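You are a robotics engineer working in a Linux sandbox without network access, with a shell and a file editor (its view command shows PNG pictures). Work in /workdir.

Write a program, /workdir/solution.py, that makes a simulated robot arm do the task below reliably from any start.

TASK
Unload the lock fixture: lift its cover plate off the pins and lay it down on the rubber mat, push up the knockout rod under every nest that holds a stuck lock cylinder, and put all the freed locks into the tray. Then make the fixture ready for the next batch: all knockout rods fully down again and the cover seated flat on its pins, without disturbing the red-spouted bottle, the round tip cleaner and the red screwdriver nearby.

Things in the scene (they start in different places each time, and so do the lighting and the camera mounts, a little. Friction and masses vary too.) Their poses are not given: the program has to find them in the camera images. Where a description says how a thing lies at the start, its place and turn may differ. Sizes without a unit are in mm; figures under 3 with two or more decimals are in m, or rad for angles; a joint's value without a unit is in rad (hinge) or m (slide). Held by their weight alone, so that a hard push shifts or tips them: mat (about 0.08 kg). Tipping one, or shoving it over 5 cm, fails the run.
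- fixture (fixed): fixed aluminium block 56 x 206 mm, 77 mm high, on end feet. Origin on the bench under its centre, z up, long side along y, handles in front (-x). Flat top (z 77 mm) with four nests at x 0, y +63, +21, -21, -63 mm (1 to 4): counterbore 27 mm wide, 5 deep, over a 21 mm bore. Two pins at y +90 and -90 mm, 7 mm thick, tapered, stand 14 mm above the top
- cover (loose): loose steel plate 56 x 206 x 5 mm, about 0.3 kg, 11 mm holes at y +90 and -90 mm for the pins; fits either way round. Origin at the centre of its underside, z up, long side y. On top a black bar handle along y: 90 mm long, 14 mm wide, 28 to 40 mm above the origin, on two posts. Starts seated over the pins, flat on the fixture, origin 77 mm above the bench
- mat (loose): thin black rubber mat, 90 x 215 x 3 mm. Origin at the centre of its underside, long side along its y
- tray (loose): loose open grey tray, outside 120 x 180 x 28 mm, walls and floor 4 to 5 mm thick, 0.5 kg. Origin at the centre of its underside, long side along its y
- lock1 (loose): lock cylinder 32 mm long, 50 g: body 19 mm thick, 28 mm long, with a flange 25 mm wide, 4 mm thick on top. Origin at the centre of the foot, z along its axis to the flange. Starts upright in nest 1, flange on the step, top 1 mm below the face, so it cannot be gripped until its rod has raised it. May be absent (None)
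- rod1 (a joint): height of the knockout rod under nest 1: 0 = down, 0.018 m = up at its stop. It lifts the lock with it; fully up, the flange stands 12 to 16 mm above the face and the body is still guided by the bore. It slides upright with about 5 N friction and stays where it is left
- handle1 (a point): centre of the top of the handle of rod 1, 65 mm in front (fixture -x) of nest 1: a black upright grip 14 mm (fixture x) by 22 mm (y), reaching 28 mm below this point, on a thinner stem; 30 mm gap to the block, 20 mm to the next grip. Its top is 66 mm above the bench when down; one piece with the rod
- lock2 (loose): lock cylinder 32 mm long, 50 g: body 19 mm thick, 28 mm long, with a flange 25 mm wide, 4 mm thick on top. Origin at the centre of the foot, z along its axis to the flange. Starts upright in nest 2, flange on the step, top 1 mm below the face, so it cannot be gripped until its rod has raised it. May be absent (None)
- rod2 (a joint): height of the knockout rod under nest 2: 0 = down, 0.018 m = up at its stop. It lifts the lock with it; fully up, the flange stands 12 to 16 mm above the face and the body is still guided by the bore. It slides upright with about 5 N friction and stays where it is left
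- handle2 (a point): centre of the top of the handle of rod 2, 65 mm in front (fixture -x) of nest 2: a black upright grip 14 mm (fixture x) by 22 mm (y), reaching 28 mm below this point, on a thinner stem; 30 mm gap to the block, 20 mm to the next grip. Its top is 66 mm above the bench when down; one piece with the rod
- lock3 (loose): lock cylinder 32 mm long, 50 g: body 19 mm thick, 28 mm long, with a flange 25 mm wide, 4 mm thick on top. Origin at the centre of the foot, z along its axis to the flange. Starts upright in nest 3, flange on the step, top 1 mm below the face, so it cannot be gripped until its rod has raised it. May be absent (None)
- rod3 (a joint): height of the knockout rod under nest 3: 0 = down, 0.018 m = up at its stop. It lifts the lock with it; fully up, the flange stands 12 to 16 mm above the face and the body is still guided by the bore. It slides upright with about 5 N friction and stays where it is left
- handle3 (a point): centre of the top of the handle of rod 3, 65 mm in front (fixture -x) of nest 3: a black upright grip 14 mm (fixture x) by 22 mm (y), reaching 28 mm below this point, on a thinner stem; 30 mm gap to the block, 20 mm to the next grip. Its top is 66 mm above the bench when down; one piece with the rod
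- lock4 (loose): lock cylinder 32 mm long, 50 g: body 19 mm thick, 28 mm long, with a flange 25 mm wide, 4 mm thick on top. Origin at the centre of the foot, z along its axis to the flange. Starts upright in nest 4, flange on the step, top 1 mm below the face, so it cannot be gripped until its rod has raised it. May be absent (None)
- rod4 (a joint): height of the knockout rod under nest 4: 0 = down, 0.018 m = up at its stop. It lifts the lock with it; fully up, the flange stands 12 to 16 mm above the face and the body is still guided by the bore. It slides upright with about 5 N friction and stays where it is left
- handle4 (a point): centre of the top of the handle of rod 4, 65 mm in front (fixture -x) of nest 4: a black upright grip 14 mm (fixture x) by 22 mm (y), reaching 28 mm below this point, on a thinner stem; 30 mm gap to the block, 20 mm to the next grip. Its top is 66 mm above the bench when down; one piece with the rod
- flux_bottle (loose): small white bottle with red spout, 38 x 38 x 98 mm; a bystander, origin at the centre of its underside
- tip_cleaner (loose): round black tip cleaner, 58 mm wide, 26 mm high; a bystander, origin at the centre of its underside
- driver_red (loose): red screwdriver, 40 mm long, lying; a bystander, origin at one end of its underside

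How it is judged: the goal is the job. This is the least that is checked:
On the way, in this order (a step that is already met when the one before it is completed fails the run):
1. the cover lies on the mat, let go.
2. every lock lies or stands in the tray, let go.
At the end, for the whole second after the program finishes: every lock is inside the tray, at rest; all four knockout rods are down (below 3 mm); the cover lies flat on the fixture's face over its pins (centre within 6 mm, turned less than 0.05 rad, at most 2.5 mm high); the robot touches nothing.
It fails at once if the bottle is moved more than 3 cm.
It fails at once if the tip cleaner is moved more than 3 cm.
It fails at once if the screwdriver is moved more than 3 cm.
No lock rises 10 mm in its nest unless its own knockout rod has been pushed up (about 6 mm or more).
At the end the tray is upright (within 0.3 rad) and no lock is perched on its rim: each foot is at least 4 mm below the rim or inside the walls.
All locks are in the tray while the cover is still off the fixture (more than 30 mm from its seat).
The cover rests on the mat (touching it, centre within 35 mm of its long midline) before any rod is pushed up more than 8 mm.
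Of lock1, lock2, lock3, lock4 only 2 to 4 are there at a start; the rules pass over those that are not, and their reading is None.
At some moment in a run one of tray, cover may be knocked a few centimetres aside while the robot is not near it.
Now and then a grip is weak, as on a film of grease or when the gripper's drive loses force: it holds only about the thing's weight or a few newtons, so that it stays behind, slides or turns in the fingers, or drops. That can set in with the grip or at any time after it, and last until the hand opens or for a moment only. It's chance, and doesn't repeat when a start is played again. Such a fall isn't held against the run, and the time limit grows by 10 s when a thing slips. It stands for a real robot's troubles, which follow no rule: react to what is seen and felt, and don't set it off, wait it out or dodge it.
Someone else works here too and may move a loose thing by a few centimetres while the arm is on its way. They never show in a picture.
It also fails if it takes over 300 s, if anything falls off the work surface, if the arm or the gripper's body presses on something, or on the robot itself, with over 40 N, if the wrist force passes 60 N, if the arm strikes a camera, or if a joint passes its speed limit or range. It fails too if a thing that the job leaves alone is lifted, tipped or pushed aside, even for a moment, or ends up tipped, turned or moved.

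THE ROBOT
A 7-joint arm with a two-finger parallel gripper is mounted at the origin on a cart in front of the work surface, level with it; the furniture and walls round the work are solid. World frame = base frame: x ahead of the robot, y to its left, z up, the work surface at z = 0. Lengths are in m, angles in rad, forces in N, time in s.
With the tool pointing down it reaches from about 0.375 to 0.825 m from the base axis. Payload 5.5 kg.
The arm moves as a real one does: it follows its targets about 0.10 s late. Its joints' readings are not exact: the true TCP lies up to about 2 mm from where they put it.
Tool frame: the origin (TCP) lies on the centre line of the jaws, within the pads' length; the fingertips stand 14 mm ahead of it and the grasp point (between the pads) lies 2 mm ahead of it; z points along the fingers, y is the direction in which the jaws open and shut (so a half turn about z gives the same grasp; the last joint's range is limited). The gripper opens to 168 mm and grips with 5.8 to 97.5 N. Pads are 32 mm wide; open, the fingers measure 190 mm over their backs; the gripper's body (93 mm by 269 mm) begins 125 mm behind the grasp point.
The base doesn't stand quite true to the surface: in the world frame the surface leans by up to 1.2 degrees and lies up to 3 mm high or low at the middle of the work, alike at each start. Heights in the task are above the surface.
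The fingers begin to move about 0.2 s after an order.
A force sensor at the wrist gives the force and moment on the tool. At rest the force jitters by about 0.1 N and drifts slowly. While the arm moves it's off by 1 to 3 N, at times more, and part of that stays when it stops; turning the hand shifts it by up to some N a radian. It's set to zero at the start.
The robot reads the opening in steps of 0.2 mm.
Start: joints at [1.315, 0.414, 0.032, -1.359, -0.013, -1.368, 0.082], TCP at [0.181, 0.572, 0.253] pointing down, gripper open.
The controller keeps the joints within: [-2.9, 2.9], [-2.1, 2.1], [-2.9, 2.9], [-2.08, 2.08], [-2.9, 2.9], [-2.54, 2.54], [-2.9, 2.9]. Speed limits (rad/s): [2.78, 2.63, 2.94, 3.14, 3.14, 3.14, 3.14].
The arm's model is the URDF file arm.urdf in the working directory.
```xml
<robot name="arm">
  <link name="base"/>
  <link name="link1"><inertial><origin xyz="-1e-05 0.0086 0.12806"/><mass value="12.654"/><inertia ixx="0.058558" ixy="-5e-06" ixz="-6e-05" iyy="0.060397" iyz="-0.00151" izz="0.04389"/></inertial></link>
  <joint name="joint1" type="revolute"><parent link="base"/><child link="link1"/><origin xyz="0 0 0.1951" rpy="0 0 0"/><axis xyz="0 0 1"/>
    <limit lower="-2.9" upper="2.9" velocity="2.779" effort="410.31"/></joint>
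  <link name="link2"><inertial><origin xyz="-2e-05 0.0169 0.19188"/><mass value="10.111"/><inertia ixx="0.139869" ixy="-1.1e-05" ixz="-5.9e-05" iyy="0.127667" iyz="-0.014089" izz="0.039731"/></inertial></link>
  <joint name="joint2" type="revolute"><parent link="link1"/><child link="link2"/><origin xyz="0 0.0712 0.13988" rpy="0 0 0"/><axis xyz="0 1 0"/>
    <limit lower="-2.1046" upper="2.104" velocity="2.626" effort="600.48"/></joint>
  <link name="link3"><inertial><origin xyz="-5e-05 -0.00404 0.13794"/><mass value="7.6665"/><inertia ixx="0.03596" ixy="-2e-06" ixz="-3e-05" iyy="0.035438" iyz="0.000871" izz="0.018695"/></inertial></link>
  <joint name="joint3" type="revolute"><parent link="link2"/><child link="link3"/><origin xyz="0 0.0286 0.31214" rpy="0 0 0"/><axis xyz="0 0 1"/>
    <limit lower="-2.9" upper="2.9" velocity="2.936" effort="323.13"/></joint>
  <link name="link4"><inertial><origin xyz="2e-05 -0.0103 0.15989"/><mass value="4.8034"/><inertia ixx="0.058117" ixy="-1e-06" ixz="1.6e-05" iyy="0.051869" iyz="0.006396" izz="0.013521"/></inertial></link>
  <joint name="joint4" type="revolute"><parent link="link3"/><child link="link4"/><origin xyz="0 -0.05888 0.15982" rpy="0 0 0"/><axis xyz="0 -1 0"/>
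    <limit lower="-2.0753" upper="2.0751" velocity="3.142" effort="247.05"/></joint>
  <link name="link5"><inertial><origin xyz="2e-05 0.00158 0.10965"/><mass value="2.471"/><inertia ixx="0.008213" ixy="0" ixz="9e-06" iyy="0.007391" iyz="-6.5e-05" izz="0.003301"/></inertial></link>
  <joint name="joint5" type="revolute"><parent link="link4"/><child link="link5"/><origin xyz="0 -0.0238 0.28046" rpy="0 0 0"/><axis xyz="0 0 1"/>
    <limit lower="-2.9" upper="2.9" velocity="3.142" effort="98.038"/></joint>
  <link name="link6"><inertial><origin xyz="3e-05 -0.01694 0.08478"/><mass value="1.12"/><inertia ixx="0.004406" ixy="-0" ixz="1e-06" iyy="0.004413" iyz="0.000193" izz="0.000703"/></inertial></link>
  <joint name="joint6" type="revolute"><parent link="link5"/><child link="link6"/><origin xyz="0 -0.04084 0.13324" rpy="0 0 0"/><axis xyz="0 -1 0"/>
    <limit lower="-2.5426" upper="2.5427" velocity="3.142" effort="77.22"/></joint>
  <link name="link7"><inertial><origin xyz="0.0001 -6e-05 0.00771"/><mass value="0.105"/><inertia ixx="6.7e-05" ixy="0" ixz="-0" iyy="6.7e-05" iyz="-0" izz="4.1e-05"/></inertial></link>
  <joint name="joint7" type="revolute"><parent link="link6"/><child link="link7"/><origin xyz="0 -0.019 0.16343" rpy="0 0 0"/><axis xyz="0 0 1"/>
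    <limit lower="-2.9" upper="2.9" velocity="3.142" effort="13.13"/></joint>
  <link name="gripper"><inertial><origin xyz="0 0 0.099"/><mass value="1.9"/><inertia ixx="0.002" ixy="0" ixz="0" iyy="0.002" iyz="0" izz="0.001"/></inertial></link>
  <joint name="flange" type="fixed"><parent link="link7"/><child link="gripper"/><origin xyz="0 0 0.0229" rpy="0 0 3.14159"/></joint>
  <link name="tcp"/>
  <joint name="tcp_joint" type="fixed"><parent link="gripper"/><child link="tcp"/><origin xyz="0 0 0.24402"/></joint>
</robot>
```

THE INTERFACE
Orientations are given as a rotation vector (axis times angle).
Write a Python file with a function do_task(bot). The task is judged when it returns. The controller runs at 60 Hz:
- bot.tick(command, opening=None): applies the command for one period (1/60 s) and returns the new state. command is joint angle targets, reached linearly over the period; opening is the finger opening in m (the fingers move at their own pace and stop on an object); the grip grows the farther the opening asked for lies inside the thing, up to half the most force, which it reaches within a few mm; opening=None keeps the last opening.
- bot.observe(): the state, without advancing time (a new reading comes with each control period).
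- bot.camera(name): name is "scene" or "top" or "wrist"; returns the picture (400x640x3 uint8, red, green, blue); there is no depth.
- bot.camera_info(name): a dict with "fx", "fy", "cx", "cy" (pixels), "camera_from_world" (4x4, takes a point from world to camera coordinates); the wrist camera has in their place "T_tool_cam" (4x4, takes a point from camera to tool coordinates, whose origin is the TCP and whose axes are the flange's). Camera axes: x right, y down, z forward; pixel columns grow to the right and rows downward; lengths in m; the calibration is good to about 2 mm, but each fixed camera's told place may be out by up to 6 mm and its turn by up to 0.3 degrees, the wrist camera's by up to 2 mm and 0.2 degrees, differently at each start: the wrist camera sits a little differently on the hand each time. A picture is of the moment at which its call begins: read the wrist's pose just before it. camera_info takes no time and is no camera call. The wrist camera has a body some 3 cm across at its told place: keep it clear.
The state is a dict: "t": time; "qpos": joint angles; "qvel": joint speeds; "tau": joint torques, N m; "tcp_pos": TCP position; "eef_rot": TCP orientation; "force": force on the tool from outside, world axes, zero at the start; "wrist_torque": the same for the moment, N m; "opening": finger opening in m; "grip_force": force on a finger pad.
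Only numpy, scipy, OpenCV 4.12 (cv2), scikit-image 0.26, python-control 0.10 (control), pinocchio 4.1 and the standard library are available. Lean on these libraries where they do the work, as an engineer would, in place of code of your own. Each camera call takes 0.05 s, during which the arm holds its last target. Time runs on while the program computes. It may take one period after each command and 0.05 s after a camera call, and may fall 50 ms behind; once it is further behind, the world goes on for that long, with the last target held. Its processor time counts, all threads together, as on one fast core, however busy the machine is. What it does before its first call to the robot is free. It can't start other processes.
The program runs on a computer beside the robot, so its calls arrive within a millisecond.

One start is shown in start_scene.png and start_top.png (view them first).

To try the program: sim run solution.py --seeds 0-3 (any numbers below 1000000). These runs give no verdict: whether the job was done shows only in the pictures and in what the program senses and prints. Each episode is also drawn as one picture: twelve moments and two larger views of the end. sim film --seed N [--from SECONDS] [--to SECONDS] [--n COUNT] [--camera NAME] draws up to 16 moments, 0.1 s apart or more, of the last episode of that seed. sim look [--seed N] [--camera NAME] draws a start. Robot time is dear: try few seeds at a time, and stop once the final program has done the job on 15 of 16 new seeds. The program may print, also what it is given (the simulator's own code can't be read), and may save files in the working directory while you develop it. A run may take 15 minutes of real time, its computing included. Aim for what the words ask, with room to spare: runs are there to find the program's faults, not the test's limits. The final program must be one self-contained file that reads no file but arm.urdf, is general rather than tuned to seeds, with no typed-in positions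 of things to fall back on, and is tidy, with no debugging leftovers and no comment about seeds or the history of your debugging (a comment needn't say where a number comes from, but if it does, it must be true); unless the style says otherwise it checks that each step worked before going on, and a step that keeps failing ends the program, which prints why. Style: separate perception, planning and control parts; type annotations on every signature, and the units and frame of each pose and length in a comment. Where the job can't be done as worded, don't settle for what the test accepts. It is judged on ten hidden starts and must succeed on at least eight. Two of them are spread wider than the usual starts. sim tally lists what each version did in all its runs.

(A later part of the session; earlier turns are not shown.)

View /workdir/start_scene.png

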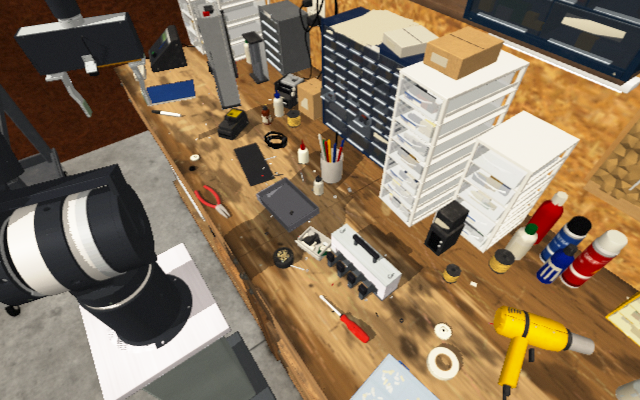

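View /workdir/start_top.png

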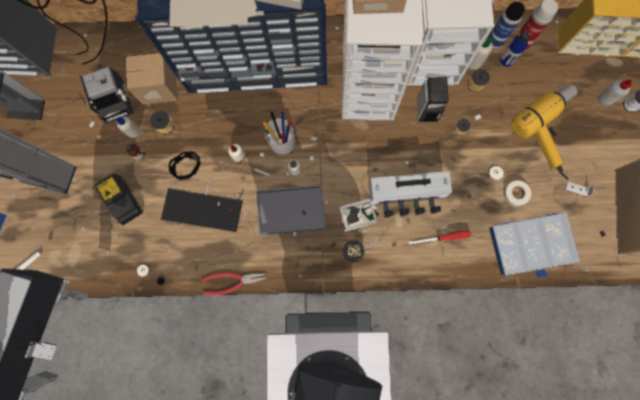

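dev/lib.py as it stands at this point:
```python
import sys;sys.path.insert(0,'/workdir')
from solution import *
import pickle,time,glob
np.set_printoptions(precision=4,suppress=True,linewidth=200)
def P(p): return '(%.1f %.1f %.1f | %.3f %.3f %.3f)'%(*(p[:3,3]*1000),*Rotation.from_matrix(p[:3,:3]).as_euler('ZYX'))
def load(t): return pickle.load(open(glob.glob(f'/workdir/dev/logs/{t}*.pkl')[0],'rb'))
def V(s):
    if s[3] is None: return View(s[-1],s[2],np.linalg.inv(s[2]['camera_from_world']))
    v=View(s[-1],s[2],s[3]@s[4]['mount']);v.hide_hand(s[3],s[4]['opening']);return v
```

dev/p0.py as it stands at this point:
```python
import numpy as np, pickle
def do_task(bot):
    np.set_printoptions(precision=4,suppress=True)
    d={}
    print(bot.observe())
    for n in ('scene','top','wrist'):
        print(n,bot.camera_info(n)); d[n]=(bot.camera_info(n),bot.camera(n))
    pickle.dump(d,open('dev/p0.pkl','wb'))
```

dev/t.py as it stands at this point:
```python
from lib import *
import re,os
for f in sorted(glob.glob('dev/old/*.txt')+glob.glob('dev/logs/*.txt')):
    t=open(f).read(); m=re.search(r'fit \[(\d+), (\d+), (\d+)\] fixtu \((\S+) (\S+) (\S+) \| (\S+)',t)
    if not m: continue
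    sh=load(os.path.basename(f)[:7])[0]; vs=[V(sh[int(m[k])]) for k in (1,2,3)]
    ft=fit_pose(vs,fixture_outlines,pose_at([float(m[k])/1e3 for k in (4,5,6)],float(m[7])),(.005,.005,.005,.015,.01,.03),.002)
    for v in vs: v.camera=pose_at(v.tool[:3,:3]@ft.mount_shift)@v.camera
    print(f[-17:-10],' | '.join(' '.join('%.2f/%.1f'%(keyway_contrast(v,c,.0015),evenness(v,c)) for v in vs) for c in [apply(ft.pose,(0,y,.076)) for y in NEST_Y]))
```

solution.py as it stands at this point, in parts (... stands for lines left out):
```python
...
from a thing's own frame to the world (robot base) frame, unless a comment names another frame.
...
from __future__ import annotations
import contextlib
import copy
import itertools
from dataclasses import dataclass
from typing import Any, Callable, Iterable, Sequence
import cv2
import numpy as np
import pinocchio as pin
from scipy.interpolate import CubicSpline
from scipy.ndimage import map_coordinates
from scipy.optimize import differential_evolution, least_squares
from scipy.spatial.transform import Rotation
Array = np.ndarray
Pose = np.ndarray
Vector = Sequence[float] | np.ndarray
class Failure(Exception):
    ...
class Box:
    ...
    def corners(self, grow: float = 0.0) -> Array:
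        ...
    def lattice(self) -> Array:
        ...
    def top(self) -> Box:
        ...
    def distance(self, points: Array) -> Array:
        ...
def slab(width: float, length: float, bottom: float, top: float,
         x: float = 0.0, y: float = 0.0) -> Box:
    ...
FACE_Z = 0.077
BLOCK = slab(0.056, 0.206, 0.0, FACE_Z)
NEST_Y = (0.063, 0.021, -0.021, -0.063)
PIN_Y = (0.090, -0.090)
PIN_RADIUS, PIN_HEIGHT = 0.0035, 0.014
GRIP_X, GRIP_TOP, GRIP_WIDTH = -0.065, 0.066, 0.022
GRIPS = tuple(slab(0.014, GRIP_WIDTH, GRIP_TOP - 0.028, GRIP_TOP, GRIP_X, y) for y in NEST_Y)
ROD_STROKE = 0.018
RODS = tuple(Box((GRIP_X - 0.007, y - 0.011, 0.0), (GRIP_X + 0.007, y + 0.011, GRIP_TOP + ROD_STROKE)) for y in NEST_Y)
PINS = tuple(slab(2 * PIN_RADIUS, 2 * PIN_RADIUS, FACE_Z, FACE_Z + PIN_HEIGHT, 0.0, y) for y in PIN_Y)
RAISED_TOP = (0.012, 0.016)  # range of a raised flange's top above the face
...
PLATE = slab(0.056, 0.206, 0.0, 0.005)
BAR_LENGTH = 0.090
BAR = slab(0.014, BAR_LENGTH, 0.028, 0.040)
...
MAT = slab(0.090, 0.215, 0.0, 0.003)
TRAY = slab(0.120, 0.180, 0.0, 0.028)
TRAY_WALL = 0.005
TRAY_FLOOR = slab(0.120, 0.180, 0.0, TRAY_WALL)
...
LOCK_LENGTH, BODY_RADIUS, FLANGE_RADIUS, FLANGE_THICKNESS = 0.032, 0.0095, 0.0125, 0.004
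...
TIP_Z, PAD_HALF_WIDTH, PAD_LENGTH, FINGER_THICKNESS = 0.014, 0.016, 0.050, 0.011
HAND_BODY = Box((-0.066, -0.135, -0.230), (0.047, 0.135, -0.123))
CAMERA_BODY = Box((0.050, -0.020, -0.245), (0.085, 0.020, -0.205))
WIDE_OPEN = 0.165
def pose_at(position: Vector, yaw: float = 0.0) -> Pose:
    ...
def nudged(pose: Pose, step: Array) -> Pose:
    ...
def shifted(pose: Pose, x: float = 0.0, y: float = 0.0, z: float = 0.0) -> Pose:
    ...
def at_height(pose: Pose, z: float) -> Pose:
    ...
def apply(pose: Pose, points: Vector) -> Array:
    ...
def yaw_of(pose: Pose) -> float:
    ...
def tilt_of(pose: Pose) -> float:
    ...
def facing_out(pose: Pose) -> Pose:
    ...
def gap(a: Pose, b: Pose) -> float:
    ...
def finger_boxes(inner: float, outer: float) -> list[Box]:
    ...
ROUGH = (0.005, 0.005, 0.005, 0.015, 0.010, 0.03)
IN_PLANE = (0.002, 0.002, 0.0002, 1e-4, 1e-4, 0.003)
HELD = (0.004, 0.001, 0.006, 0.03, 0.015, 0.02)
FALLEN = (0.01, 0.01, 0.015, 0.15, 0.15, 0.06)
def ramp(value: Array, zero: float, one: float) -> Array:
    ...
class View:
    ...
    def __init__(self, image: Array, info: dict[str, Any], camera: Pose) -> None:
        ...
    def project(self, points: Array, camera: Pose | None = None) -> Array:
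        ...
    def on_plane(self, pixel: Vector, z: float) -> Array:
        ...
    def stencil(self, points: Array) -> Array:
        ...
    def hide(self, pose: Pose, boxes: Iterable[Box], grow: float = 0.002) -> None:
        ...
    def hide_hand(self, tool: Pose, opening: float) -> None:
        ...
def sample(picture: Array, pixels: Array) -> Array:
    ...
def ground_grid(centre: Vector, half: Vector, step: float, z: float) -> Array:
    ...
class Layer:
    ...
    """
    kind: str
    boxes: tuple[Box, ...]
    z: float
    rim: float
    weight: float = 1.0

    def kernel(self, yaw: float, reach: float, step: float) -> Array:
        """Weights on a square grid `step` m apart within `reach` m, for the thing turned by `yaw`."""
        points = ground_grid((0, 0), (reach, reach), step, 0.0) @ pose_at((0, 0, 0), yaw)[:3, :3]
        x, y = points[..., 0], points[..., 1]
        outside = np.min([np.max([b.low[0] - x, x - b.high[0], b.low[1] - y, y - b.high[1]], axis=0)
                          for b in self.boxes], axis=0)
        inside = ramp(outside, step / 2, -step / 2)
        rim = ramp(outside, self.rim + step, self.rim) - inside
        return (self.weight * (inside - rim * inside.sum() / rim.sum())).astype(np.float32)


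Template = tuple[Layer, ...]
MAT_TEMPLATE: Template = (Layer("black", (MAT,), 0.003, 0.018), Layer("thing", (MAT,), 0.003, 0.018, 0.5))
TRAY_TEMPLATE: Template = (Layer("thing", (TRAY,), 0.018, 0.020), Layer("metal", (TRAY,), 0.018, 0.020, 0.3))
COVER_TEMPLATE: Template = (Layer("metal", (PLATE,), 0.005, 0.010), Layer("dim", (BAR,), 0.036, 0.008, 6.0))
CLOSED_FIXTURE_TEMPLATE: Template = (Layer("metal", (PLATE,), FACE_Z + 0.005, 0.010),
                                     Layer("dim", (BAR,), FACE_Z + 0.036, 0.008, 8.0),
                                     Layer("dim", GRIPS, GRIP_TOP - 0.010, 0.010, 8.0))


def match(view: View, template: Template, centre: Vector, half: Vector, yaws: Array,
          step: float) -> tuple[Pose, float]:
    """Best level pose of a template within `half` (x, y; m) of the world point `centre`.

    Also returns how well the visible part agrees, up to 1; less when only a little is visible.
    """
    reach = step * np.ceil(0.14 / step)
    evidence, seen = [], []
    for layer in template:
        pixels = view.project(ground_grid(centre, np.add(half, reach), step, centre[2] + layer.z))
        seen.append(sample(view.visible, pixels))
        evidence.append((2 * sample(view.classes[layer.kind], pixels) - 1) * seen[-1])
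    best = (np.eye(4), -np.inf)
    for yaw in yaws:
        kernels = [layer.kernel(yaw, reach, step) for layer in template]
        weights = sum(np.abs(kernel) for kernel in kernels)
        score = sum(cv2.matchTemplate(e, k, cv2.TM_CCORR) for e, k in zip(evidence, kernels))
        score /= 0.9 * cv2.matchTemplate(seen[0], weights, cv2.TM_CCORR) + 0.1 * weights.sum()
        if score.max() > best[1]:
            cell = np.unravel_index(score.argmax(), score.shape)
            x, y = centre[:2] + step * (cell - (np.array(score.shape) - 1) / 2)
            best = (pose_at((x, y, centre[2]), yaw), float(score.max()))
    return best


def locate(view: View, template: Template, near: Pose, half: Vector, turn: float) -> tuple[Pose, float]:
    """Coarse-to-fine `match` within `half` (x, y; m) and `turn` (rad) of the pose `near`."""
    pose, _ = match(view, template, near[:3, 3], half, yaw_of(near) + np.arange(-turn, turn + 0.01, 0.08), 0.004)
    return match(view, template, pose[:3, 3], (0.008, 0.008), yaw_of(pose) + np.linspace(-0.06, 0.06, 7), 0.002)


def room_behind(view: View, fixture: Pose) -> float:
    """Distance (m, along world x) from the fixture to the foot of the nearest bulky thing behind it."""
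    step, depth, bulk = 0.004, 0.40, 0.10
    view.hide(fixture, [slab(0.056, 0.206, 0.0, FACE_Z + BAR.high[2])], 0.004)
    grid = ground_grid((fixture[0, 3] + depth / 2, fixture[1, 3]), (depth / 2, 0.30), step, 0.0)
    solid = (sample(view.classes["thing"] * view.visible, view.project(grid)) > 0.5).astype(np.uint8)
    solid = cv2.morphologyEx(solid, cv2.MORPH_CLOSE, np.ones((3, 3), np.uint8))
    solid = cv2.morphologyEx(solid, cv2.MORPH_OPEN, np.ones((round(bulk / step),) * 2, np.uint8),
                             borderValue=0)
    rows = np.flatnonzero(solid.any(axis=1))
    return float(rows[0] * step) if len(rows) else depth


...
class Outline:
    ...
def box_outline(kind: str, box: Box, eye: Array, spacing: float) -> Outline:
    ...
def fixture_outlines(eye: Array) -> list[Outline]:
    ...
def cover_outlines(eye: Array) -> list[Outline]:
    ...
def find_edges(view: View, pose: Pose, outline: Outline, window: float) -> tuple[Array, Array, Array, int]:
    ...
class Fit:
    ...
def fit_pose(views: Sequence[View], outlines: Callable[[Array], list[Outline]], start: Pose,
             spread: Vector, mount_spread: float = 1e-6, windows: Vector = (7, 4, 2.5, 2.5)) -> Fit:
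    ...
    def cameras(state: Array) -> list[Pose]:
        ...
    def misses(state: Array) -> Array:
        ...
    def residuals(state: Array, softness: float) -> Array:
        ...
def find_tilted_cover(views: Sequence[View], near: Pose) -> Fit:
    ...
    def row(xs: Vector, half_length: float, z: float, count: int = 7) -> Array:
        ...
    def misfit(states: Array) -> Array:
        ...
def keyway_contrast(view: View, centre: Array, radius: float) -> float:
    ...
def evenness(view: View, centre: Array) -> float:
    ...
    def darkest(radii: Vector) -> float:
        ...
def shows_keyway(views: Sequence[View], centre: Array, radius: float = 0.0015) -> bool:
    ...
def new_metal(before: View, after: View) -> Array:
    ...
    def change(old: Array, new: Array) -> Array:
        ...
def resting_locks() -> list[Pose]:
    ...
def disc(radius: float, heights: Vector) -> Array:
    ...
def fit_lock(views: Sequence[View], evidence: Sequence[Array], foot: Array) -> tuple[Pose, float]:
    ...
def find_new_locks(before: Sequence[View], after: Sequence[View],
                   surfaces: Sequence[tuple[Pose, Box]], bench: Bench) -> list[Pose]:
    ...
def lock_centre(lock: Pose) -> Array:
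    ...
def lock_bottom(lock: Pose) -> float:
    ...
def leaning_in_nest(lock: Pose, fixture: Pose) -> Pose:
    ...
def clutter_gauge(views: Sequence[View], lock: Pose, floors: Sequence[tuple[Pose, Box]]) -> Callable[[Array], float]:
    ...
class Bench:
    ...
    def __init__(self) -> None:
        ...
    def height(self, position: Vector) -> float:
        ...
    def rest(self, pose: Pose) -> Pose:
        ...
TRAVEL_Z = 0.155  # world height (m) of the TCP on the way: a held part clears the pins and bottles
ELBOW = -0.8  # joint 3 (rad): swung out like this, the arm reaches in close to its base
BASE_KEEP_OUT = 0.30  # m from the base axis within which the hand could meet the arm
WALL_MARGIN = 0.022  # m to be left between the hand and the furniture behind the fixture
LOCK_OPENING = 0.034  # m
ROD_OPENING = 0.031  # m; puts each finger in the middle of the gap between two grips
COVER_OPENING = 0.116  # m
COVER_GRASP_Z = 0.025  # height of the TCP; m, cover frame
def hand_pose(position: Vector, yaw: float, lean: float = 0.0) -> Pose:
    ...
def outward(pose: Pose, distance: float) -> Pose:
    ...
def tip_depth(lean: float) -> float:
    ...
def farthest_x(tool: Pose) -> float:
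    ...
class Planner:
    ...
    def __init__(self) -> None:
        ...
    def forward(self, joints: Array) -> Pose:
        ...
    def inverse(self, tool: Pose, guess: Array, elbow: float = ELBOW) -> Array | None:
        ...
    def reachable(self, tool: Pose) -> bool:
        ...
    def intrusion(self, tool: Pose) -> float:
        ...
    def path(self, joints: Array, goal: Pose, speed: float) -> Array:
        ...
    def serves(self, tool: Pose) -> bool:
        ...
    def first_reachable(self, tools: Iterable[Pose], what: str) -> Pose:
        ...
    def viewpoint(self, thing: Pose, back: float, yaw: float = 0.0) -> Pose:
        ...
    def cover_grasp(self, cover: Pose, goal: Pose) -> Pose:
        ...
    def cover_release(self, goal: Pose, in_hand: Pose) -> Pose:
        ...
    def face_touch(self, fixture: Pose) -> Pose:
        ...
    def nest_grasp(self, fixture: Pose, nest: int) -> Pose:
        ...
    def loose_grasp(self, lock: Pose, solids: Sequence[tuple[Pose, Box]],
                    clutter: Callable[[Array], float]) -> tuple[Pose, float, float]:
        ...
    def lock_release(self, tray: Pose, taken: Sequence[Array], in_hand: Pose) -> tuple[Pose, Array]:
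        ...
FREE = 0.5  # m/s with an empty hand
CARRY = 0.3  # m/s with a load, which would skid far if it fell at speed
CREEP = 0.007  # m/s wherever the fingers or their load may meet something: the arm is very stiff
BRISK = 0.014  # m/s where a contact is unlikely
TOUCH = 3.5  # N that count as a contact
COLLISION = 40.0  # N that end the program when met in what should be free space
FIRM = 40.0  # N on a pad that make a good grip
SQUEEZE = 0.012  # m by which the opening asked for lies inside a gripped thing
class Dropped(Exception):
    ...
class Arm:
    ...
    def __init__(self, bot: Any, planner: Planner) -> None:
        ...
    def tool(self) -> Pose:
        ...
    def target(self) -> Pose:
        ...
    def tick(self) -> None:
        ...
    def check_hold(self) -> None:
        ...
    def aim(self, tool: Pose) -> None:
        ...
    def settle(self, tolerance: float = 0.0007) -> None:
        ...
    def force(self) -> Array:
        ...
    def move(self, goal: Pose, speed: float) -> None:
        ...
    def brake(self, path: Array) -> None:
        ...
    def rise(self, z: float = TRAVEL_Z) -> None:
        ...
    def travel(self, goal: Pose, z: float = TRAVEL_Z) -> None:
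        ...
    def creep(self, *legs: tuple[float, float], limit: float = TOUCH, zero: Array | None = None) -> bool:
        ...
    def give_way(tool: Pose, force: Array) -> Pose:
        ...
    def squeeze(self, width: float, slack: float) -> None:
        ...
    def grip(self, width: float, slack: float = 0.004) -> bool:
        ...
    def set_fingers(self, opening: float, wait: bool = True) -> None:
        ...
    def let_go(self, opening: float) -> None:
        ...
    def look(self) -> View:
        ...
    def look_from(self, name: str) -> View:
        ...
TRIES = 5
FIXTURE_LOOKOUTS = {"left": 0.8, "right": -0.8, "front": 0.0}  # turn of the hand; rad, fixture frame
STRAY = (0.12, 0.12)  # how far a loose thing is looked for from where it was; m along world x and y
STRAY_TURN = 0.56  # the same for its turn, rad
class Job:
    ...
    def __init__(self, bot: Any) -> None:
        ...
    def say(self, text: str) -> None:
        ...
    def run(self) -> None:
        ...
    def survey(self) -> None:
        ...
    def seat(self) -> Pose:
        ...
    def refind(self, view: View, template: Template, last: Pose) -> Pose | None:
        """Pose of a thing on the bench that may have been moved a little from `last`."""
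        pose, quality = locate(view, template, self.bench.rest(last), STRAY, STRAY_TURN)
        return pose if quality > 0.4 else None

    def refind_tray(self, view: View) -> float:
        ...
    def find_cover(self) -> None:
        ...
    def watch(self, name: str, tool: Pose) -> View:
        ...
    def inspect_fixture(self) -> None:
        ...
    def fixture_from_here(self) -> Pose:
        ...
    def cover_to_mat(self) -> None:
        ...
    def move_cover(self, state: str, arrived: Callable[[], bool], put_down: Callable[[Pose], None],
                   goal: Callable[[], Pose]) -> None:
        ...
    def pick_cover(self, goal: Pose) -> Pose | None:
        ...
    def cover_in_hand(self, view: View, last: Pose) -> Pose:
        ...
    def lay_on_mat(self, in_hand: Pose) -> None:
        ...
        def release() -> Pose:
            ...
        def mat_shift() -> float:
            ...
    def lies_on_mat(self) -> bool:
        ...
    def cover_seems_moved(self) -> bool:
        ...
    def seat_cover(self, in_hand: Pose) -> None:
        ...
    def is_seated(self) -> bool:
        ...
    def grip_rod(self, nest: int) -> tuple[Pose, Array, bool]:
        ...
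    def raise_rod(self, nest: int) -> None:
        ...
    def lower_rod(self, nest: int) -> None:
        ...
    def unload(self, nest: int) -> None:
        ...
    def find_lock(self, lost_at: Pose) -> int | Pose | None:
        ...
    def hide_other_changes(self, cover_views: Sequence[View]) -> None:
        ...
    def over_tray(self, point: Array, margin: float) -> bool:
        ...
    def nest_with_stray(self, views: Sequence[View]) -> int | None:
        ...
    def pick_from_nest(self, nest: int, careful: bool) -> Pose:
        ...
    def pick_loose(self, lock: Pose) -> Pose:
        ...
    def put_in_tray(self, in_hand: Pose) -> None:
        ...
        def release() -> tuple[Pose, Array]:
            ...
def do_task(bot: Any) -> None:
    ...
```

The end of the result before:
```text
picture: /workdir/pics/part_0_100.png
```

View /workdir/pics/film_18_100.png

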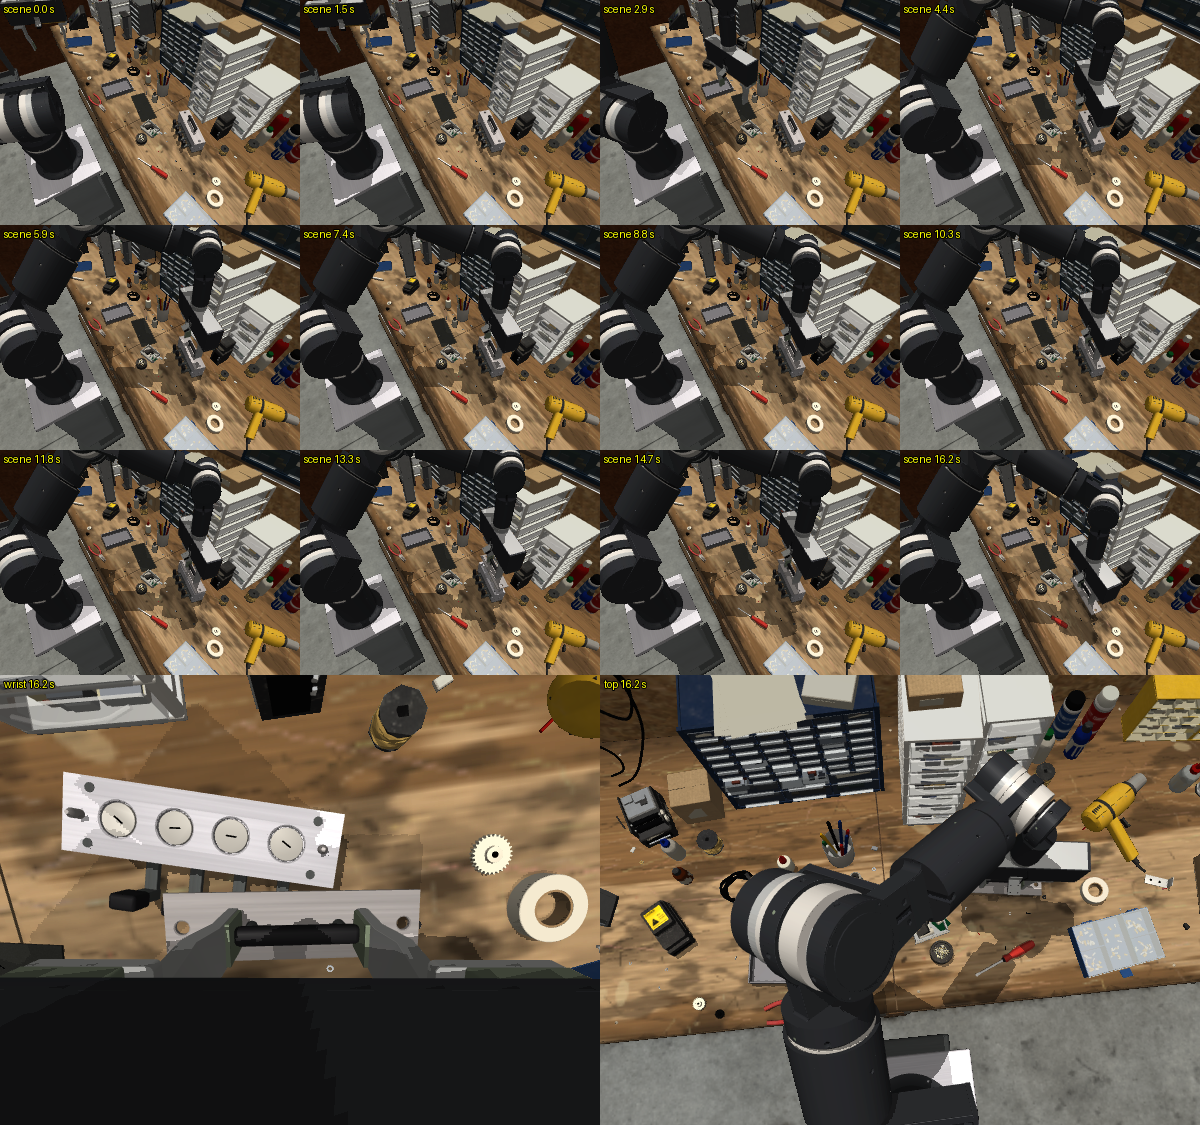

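```bash
cd /workdir; sim look --seed 100 --camera top; for s in $(seq 200 239); do sim look --seed $s --camera top >/dev/null; done; cat > dev/t.py <<'E'
from lib import *
ci=pickle.load(open('dev/p0.pkl','rb'))['top'][0]
im=cv2.imread('pics/look_31.png')
v=View(im[...,::-1],ci,np.linalg.inv(ci['camera_from_world']))
for T,tu,b in ((CLOSED_FIXTURE_TEMPLATE,np.pi,BLOCK),(MAT_TEMPLATE,np.pi/2,MAT),(TRAY_TEMPLATE,np.pi/2,TRAY)):
    p,q=locate(v,T,pose_at((.55,0,0)),(.24,.56),tu); v.hide(p,[b]); print(P(p),q)
g=lambda a:np.repeat((a*255).astype('u1')[...,None],3,2)
cv2.imwrite('m.png',np.vstack([np.hstack([im,g(v.classes['thing'])]),np.hstack([g(v.classes['black']),g(v.classes['metal']*v.visible)])]))
E
python dev/t.py
```

View /workdir/m.png

View /workdir/pics/part_0_100.png

```text
picture: /workdir/pics/look_31.png
(628.0 -192.0 0.0 | -0.202 0.000 0.000) 0.4338328242301941
(640.0 -198.0 0.0 | -0.211 0.000 0.000) 0.7896352410316467
(412.0 316.0 0.0 | -1.571 0.000 0.000) 0.8690548539161682
```

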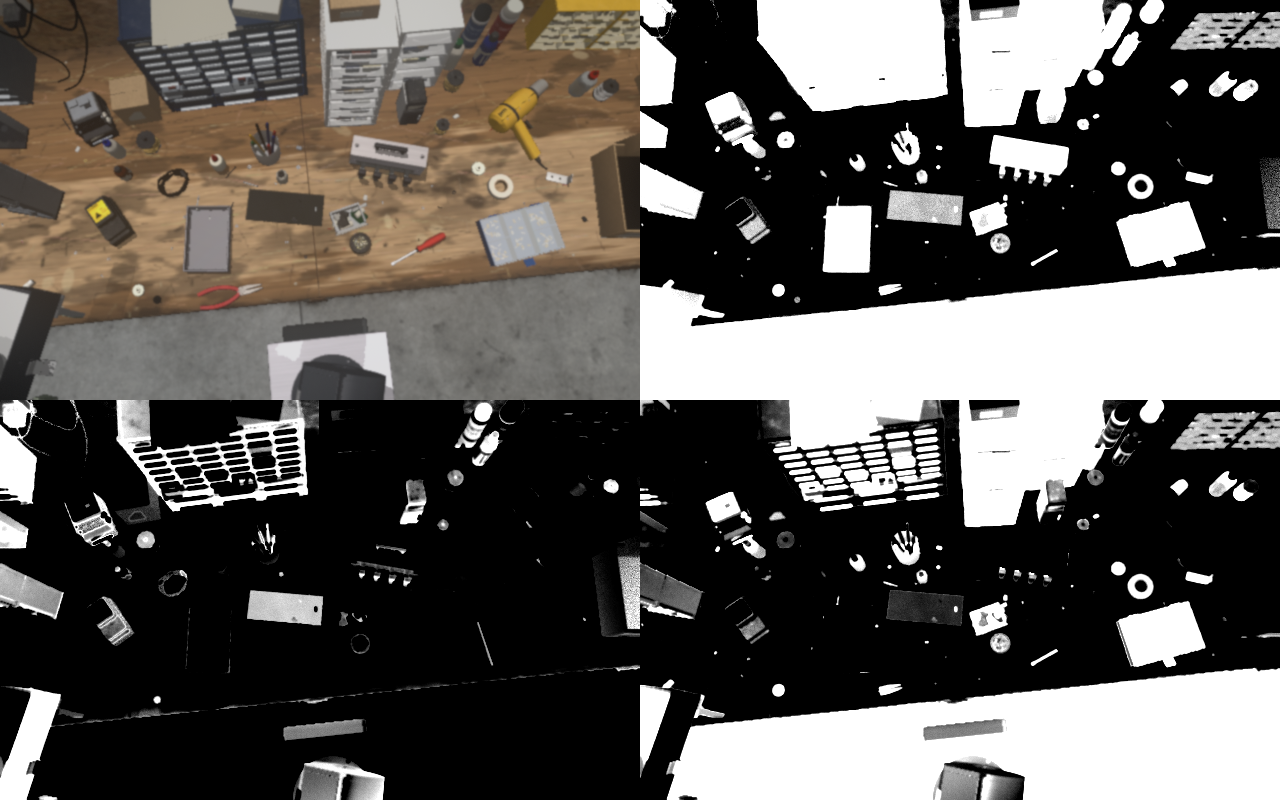

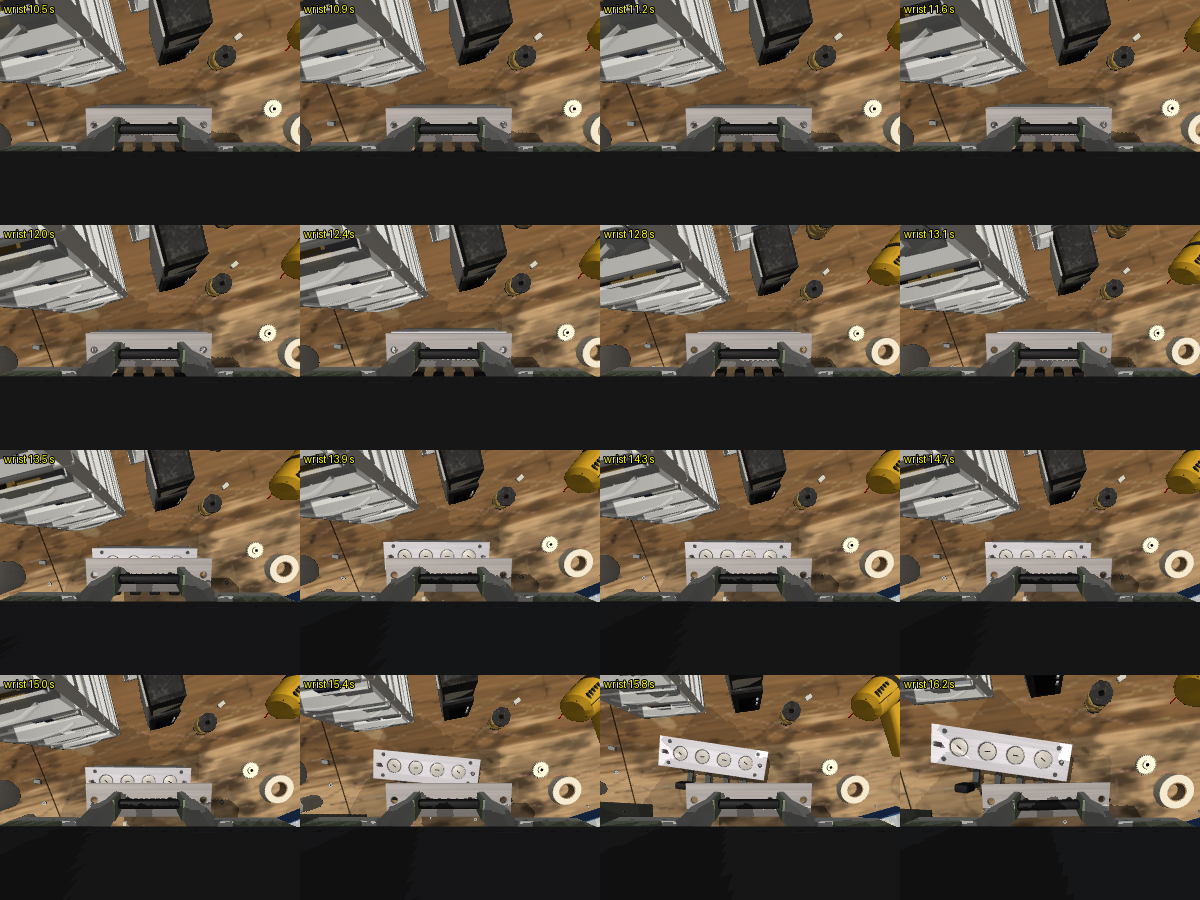

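```bash
cd /workdir; python - <<'E'
s=open('solution.py').read()
def rep(a,b):
    global s
    assert s.count(a)==1,(s.count(a),a); s=s.replace(a,b)
def between(a,b,new):
    global s
    assert s.count(a)==1,(s.count(a),a); i=s.index(a); j=s.index(b,i); s=s[:i]+new+s[j:]
between('    def kernel(self','Template = tuple','''    def kernels(self, points: Array, step: float) -> tuple[Array, Array]:
        """Weights of the inside and of the rim on a grid of points (m, thing's frame) `step` m apart."""
        x, y = points[..., 0], points[..., 1]
        outside = np.min([np.max([b.low[0] - x, x - b.high[0], b.low[1] - y, y - b.high[1]], axis=0)
                          for b in self.boxes], axis=0)
        inside = ramp(outside, step / 2, -step / 2)
        rim = ramp(outside, self.rim + step, self.rim) - inside
        return self.weight * inside, self.weight * rim * inside.sum() / rim.sum()


''')
between('    Also returns how well the visible part agrees','def locate(','''    Also returns the contrast between the template's inside and its rim, up to 1, where they are
    visible; it is scaled down to 0 as either of the two becomes hidden.
    """
    reach = step * np.ceil(0.14 / step)
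    evidence, seen = [], []
    for layer in template:
        pixels = view.project(ground_grid(centre, np.add(half, reach), step, centre[2] + layer.z))
        seen.append(sample(view.visible, pixels))
        evidence.append(sample(view.classes[layer.kind], pixels) * seen[-1])
    grid, best = ground_grid((0, 0), (reach, reach), step, 0.0), (np.eye(4), -np.inf)
    for yaw in yaws:
        points = (grid @ pose_at((0, 0, 0), yaw)[:3, :3]).astype(np.float32)
        means, shares = [], []
        for kernels in zip(*(layer.kernels(points, step) for layer in template)):
            visible = cv2.matchTemplate(seen[0], sum(kernels), cv2.TM_CCORR)
            total = sum(cv2.matchTemplate(e, k, cv2.TM_CCORR) for e, k in zip(evidence, kernels))
            means.append(np.clip(total / (visible + 1.0), 0.0, 1.0))
            shares.append(visible / sum(kernels).sum())
        share = np.minimum(*shares)
        score = (means[0] - means[1]) * share / (0.9 * share + 0.1)
        if score.max() > best[1]:
            cell = np.unravel_index(score.argmax(), score.shape)
            x, y = centre[:2] + step * (cell - (np.array(score.shape) - 1) / 2)
            best = (pose_at((x, y, centre[2]), yaw), float(score.max()))
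    return best


''')
rep('''        pose, quality = locate(view, template, self.bench.rest(last)''','''        view.hide(self.fixture, [BLOCK])
        pose, quality = locate(view, template, self.bench.rest(last)''')
open('solution.py','w').write(s)
E
cat > dev/t.py <<'E'
from lib import *
import re,os,solution as S
from multiprocessing import Pool
ci=pickle.load(open('dev/p0.pkl','rb'))['top'][0]
def top(i):
    cv2.setNumThreads(1)
    im=cv2.imread(f'pics/look_{i}.png'); t=time.process_time()
    v=View(im[...,::-1],ci,np.linalg.inv(ci['camera_from_world'])); o=[]
    for T,tu,b,c in ((CLOSED_FIXTURE_TEMPLATE,np.pi,BLOCK,(0,255,0)),(MAT_TEMPLATE,np.pi/2,MAT,(0,255,255)),(TRAY_TEMPLATE,np.pi/2,TRAY,(255,0,255))):
        p,q=locate(v,T,pose_at((.55,0,0)),(.24,.56),tu); v.hide(p,[b]); o.append((p,q))
        cv2.polylines(im,[np.round(v.project(apply(p,b.corners()[[1,3,7,5]]))).astype(int)],1,c,2)
    t=time.process_time()-t
    r=room_behind(v,o[0][0]);cv2.polylines(im,[np.round(v.project(np.array([[o[0][0][0,3]+r,y,0] for y in (0,-.4)]))).astype(int)],1,(0,0,255),2)
    q2=[locate(v,T,pose_at((.55,0,0)),(.24,.56),tu)[1] for T,tu in ((CLOSED_FIXTURE_TEMPLATE,np.pi),(MAT_TEMPLATE,1.57),(TRAY_TEMPLATE,1.57))]
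    return [x[1] for x in o]+q2+[r,yaw_of(o[0][0]),t],cv2.resize(im[90:300,130:500],None,fx=.66,fy=.66,interpolation=cv2.INTER_AREA)
def rep(f):
    cv2.setNumThreads(1)
    sh=load(os.path.basename(f)[:7])[0];out=[];held=None
    for l in open(f):
        m=re.search(r'fit \[(\d+)\] cover \((\S+) (\S+) (\S+) \| (\S+)',l)
        if m and (held is None or held[0]!=int(m[1])): held=(int(m[1]),pose_at([float(m[k])/1e3 for k in (2,3,4)],float(m[5])))
        m=re.search(r'locate (\d+) (\w+) \((\S+) (\S+) (\S+) \| (\S+).* q (\S+)',l)
        if not m or m[1]=='0': continue
        v=V(sh[int(m[1])]);p0=pose_at([float(m[k])/1e3 for k in (3,4,5)],float(m[6]))
        if m[2]=='MAT_T': v.hide(held[1],[PLATE,BAR],.003)
        t=time.process_time();p,q=locate(v,{'COVER':COVER_TEMPLATE,'MAT_T':MAT_TEMPLATE,'TRAY_':TRAY_TEMPLATE}[m[2]],shifted(p0,.02,-.03),STRAY,STRAY_TURN)
        out.append((f[-17:-10],m[1],m[2],sh[int(m[1])][1],round(gap(p,p0)*1e3),float(m[7]),round(q,2),round(time.process_time()-t,2)))
    return out
if __name__=='__main__':
  with Pool(4) as pool:
    R=pool.map(top,[1,2,3,4]+list(range(7,72)));A=np.array([r[0] for r in R]);print(A.min(0),A.max(0),(A[:,:3]-A[:,3:6]).min(0))
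    ims=[r[1] for r in R];ims+=[ims[0]*0]*(-len(ims)%8);cv2.imwrite('m2.png',np.vstack([np.hstack(ims[i:i+8]) for i in range(0,len(ims),8)]))
    O=sum(pool.map(rep,sorted(glob.glob('dev/old/*.txt'))),[])
    for k in ('COVER','MAT_T','TRAY_'): print(k,np.percentile([o[6] for o in O if o[2]==k],[0,5,50]),np.mean([o[7] for o in O if o[2]==k]))
    print([o[6] for o in O if o[3]=='scene'])
    for o in O:
        if o[4]>5 or o[6]<.47: print(o)
E
OMP_NUM_THREADS=1 OPENBLAS_NUM_THREADS=1 python dev/t.py
```

View /workdir/m2.png

```text
[ 0.3601  0.6749  0.7109  0.3399  0.2712  0.5241  0.088  -0.3816  2.0635] [0.5437 0.9437 0.9254 0.5071 0.4727 0.6093 0.4    0.1384 2.4559] [-0.0829  0.3065  0.1016]
COVER [0.26 0.31 0.6 ] 0.7738157894736842
MAT_T [0.42 0.63 0.71] 0.7858536585365853
TRAY_ [0.38 0.45 0.81] 0.7952459016393443
[0.61, 0.64, 0.5, 0.57, 0.61, 0.53]
('2204445', '12', 'TRAY_', 'w', 14, 0.84, 0.8, 0.85)
('2204445', '14', 'TRAY_', 'w', 6, 0.92, 0.82, 0.77)
('2219984', '10', 'MAT_T', 'w', 6, 0.76, 0.51, 0.75)
('2219984', '12', 'MAT_T', 'w', 0, 0.77, 0.42, 0.8)
('2219984', '32', 'COVER', 'w', 0, 0.44, 0.43, 0.76)
('2219984', '33', 'COVER', 'w', 0, 0.45, 0.43, 0.75)
('2219984', '33', 'COVER', 'w', 0, 0.4, 0.38, 0.75)
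('2219984', '34', 'COVER', 'w', 0, 0.47, 0.45, 0.75)
('2219984', '34', 'COVER', 'w', 0, 0.43, 0.41, 0.76)
('2220340', '5', 'COVER', 'w', 0, 0.45, 0.44, 0.79)
('2220340', '12', 'MAT_T', 'w', 12, 0.91, 0.66, 0.75)
('2220340', '24', 'COVER', 'w', 2, 0.47, 0.45, 0.76)
('2220340', '25', 'COVER', 'w', 0, 0.33, 0.31, 0.76)
('2220340', '26', 'COVER', 'w', 122, 0.4, 0.39, 0.75)
('2220340', '32', 'COVER', 'w', 20, 0.38, 0.37, 0.75)
('2220340', '33', 'COVER', 'w', 0, 0.47, 0.45, 0.74)
('2220340', '34', 'COVER', 'w', 2, 0.47, 0.45, 0.75)
('2220340', '35', 'COVER', 'w', 152, 0.4, 0.43, 0.74)
('2220384', '2', 'COVER', 'w', 0, 0.46, 0.43, 0.74)
('2220384', '19', 'COVER', 'w', 0, 0.31, 0.29, 0.74)
('2220384', '22', 'COVER', 'w', 0, 0.44, 0.41, 0.74)
('2220384', '26', 'COVER', 'w', 0, 0.44, 0.41, 0.74)
('2220384', '29', 'COVER', 'w', 0, 0.46, 0.43, 0.74)
('2220384', '31', 'COVER', 'w', 0, 0.28, 0.26, 0.79)
('2220384', '32', 'COVER', 'w', 0, 0.31, 0.3, 0.81)
('2220384', '32', 'COVER', 'w', 0, 0.37, 0.36, 0.75)
('2220384', '33', 'COVER', 'w', 0, 0.36, 0.34, 0.74)
('2220384', '33', 'COVER', 'w', 0, 0.38, 0.37, 0.74)
('2220384', '34', 'COVER', 'w', 94, 0.28, 0.43, 0.74)
('2220384', '35', 'COVER', 'w', 0, 0.35, 0.33, 0.74)
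('2220384', '36', 'COVER', 'w', 0, 0.33, 0.31, 0.74)
('2220384', '36', 'COVER', 'w', 0, 0.37, 0.36, 0.75)
('2220384', '37', 'COVER', 'w', 0, 0.33, 0.31, 0.75)
('2220384', '37', 'COVER', 'w', 159, 0.33, 0.35, 0.74)
('2220384', '38', 'COVER', 'w', 92, 0.28, 0.43, 0.74)
('2220384', '39', 'COVER', 'w', 0, 0.35, 0.33, 0.77)
('2220384', '40', 'COVER', 'w', 0, 0.33, 0.31, 0.74)
('2220384', '40', 'COVER', 'w', 0, 0.37, 0.36, 0.72)
('2220384', '41', 'COVER', 'w', 0, 0.33, 0.31, 0.74)
('2220384', '41', 'COVER', 'w', 159, 0.33, 0.35, 0.73)
('2220384', '42', 'COVER', 'w', 91, 0.28, 0.4, 0.75)
('2220384', '43', 'COVER', 'w', 0, 0.35, 0.33, 0.74)
('2220384', '44', 'COVER', 'w', 0, 0.33, 0.32, 0.73)
('2220384', '44', 'COVER', 'w', 0, 0.38, 0.36, 0.74)
('2220384', '45', 'COVER', 'w', 0, 0.33, 0.31, 0.74)
('2220384', '45', 'COVER', 'w', 159, 0.33, 0.35, 0.75)
('2223985', '21', 'TRAY_', 'w', 28, 0.69, 0.53, 0.74)
('2223985', '23', 'TRAY_', 'w', 11, 0.79, 0.61, 0.74)
('2223985', '24', 'TRAY_', 'w', 28, 0.7, 0.47, 0.74)
('2223985', '25', 'TRAY_', 'w', 88, 0.38, 0.45, 0.74)
('2223985', '26', 'TRAY_', 'w', 88, 0.4, 0.38, 0.74)
('2223985', '28', 'TRAY_', 'w', 11, 0.79, 0.61, 0.74)
('2223985', '29', 'TRAY_', 'w', 28, 0.7, 0.47, 0.74)
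('2223985', '30', 'TRAY_', 'w', 88, 0.38, 0.45, 0.74)
('2223985', '31', 'TRAY_', 'w', 88, 0.41, 0.38, 0.73)
('2223985', '33', 'TRAY_', 'w', 11, 0.79, 0.61, 0.74)
```

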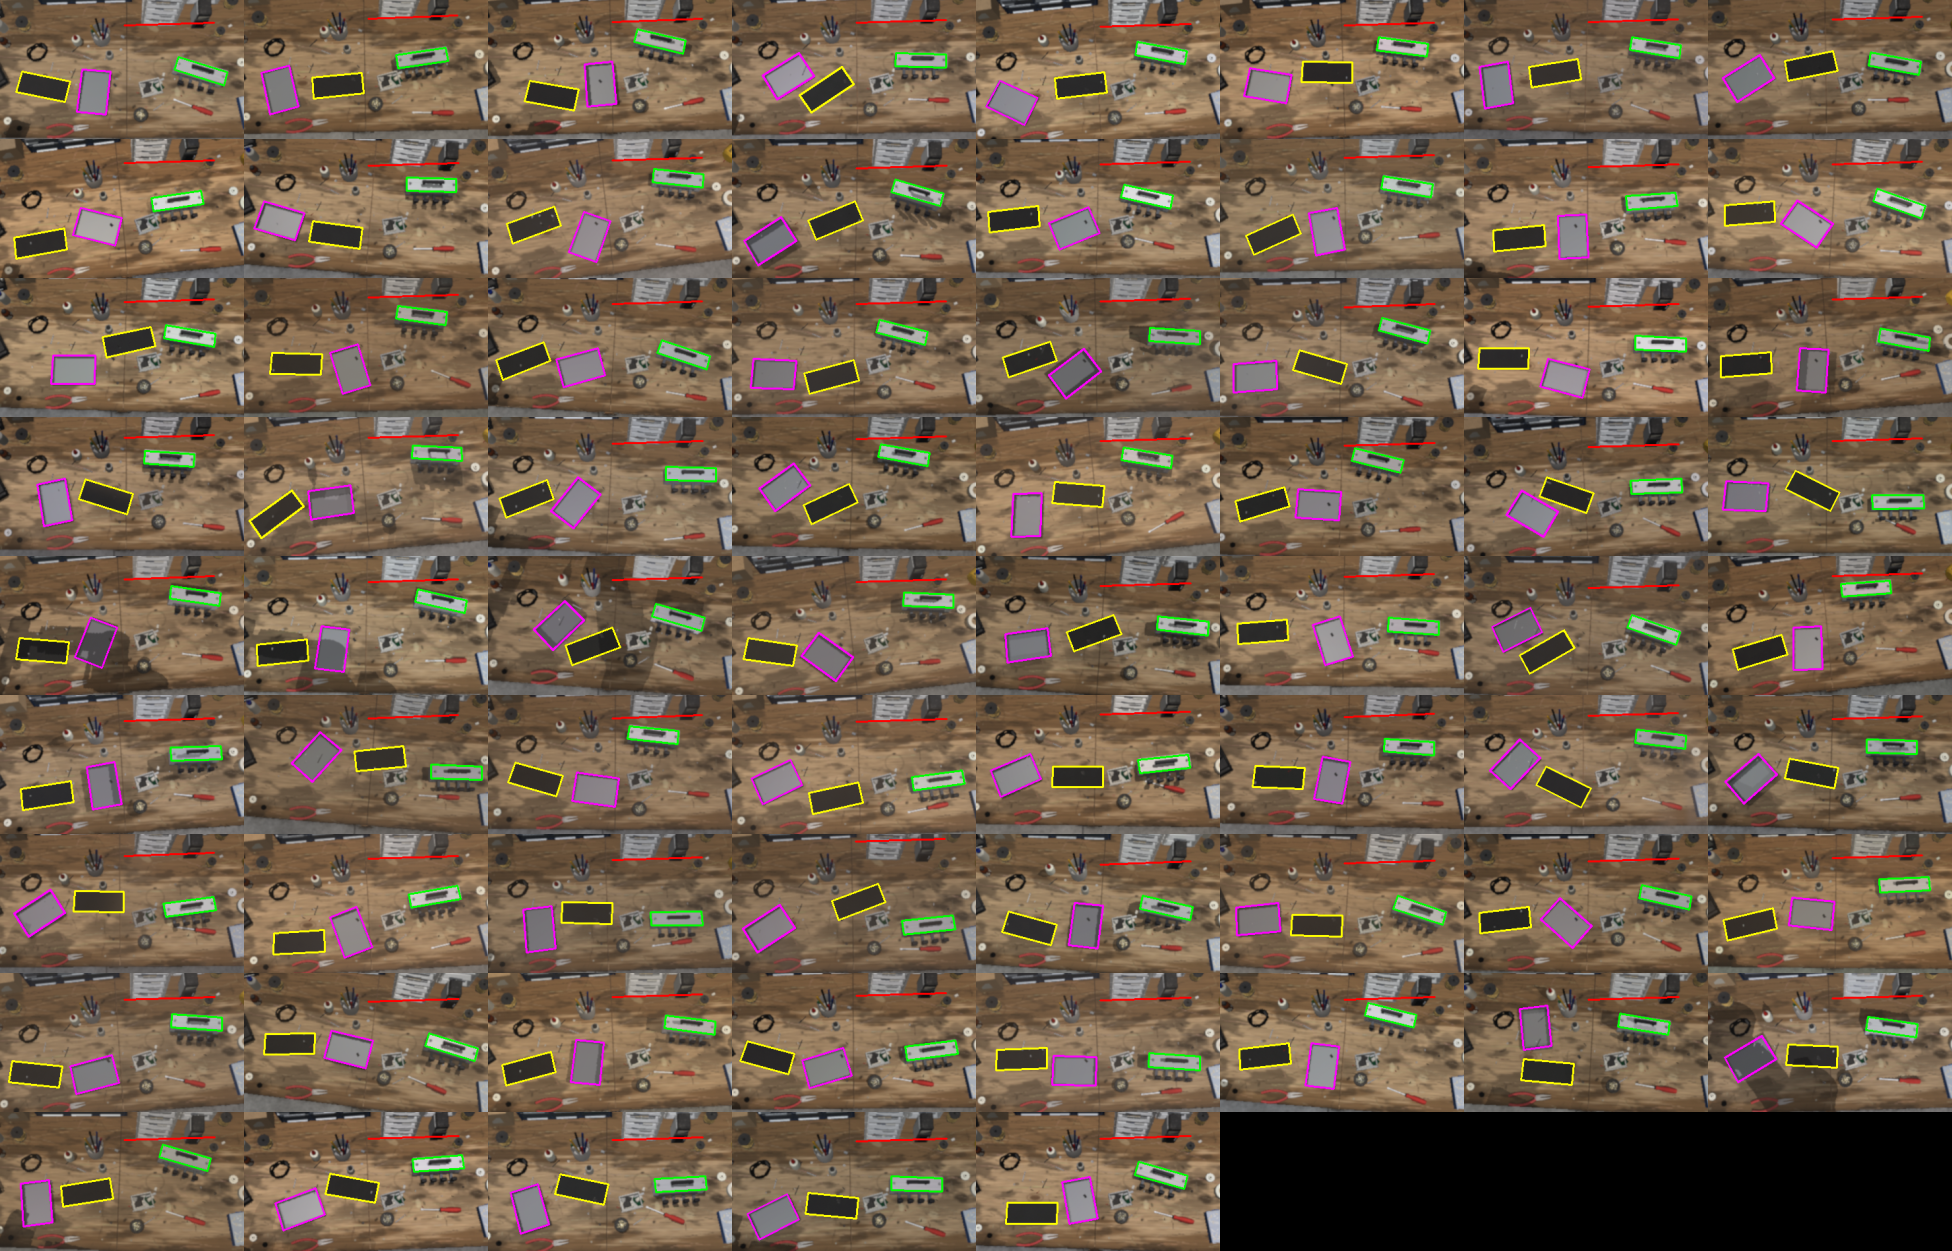

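```bash
cd /workdir; sed -i 's/step, depth, bulk = 0.004, 0.40, 0.10/step, depth, bulk = 0.004, 0.52, 0.10/' solution.py; cat > dev/t2.py <<'E'
from lib import *
from multiprocessing import Pool
import cProfile,pstats
ci=pickle.load(open('dev/p0.pkl','rb'))['top'][0]
cv2.setNumThreads(1)
def top(i):
    im=cv2.imread(f'pics/look_{i}.png');C=np.linalg.inv(ci['camera_from_world'])
    v=View(im[...,::-1],ci,C);W=pose_at((.55,0,0))
    p,q=locate(v,CLOSED_FIXTURE_TEMPLATE,W,(.24,.56),np.pi)
    qf=locate(v,CLOSED_FIXTURE_TEMPLATE,p@pose_at((0,0,0),np.pi),(.02,.02),.1)[1]
    m=v.stencil(apply(p,slab(.16,.23,0,.12,-.03).corners()));r=room_behind(v,p);im[m]=(80,115,150)
    return q,qf,locate(View(im[...,::-1],ci,C),CLOSED_FIXTURE_TEMPLATE,W,(.24,.56),np.pi)[1],r+p[0,3]
if __name__=='__main__':
    A=np.array(Pool(4).map(top,[1,2,3,4]+list(range(7,72))));print(A.min(0),A.max(0),(A[:,:1]-A[:,1:3]).min(0))
    v=V(load('2223985')[0][16]);cProfile.run('locate(v,TRAY_TEMPLATE,pose_at((.506,.286,0),.669),STRAY,STRAY_TURN)','/tmp/p');pstats.Stats('/tmp/p').sort_stats('tottime').print_stats(5)
E
OMP_NUM_THREADS=1 python dev/t2.py | cut -c1-150
```

```text
[0.3601 0.2852 0.2063 0.698 ] [0.5437 0.4046 0.2959 0.762 ] [0.057  0.1092]
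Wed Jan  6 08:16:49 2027    /tmp/p

         3317 function calls in 0.799 seconds

   Ordered by: internal time
   List reduced from 85 to 5 due to restriction <5>

   ncalls  tottime  percall  cumtime  percall filename:lineno(function)
      132    0.753    0.006    0.753    0.006 {matchTemplate}
        8    0.010    0.001    0.010    0.001 {built-in method scipy.ndimage._nd_image.geometric_transform}
        2    0.007    0.003    0.798    0.399 /workdir/solution.py:266(match)
      132    0.005    0.000    0.507    0.004 {built-in method builtins.sum}
        4    0.004    0.001    0.004    0.001 /workdir/solution.py:193(project)
```

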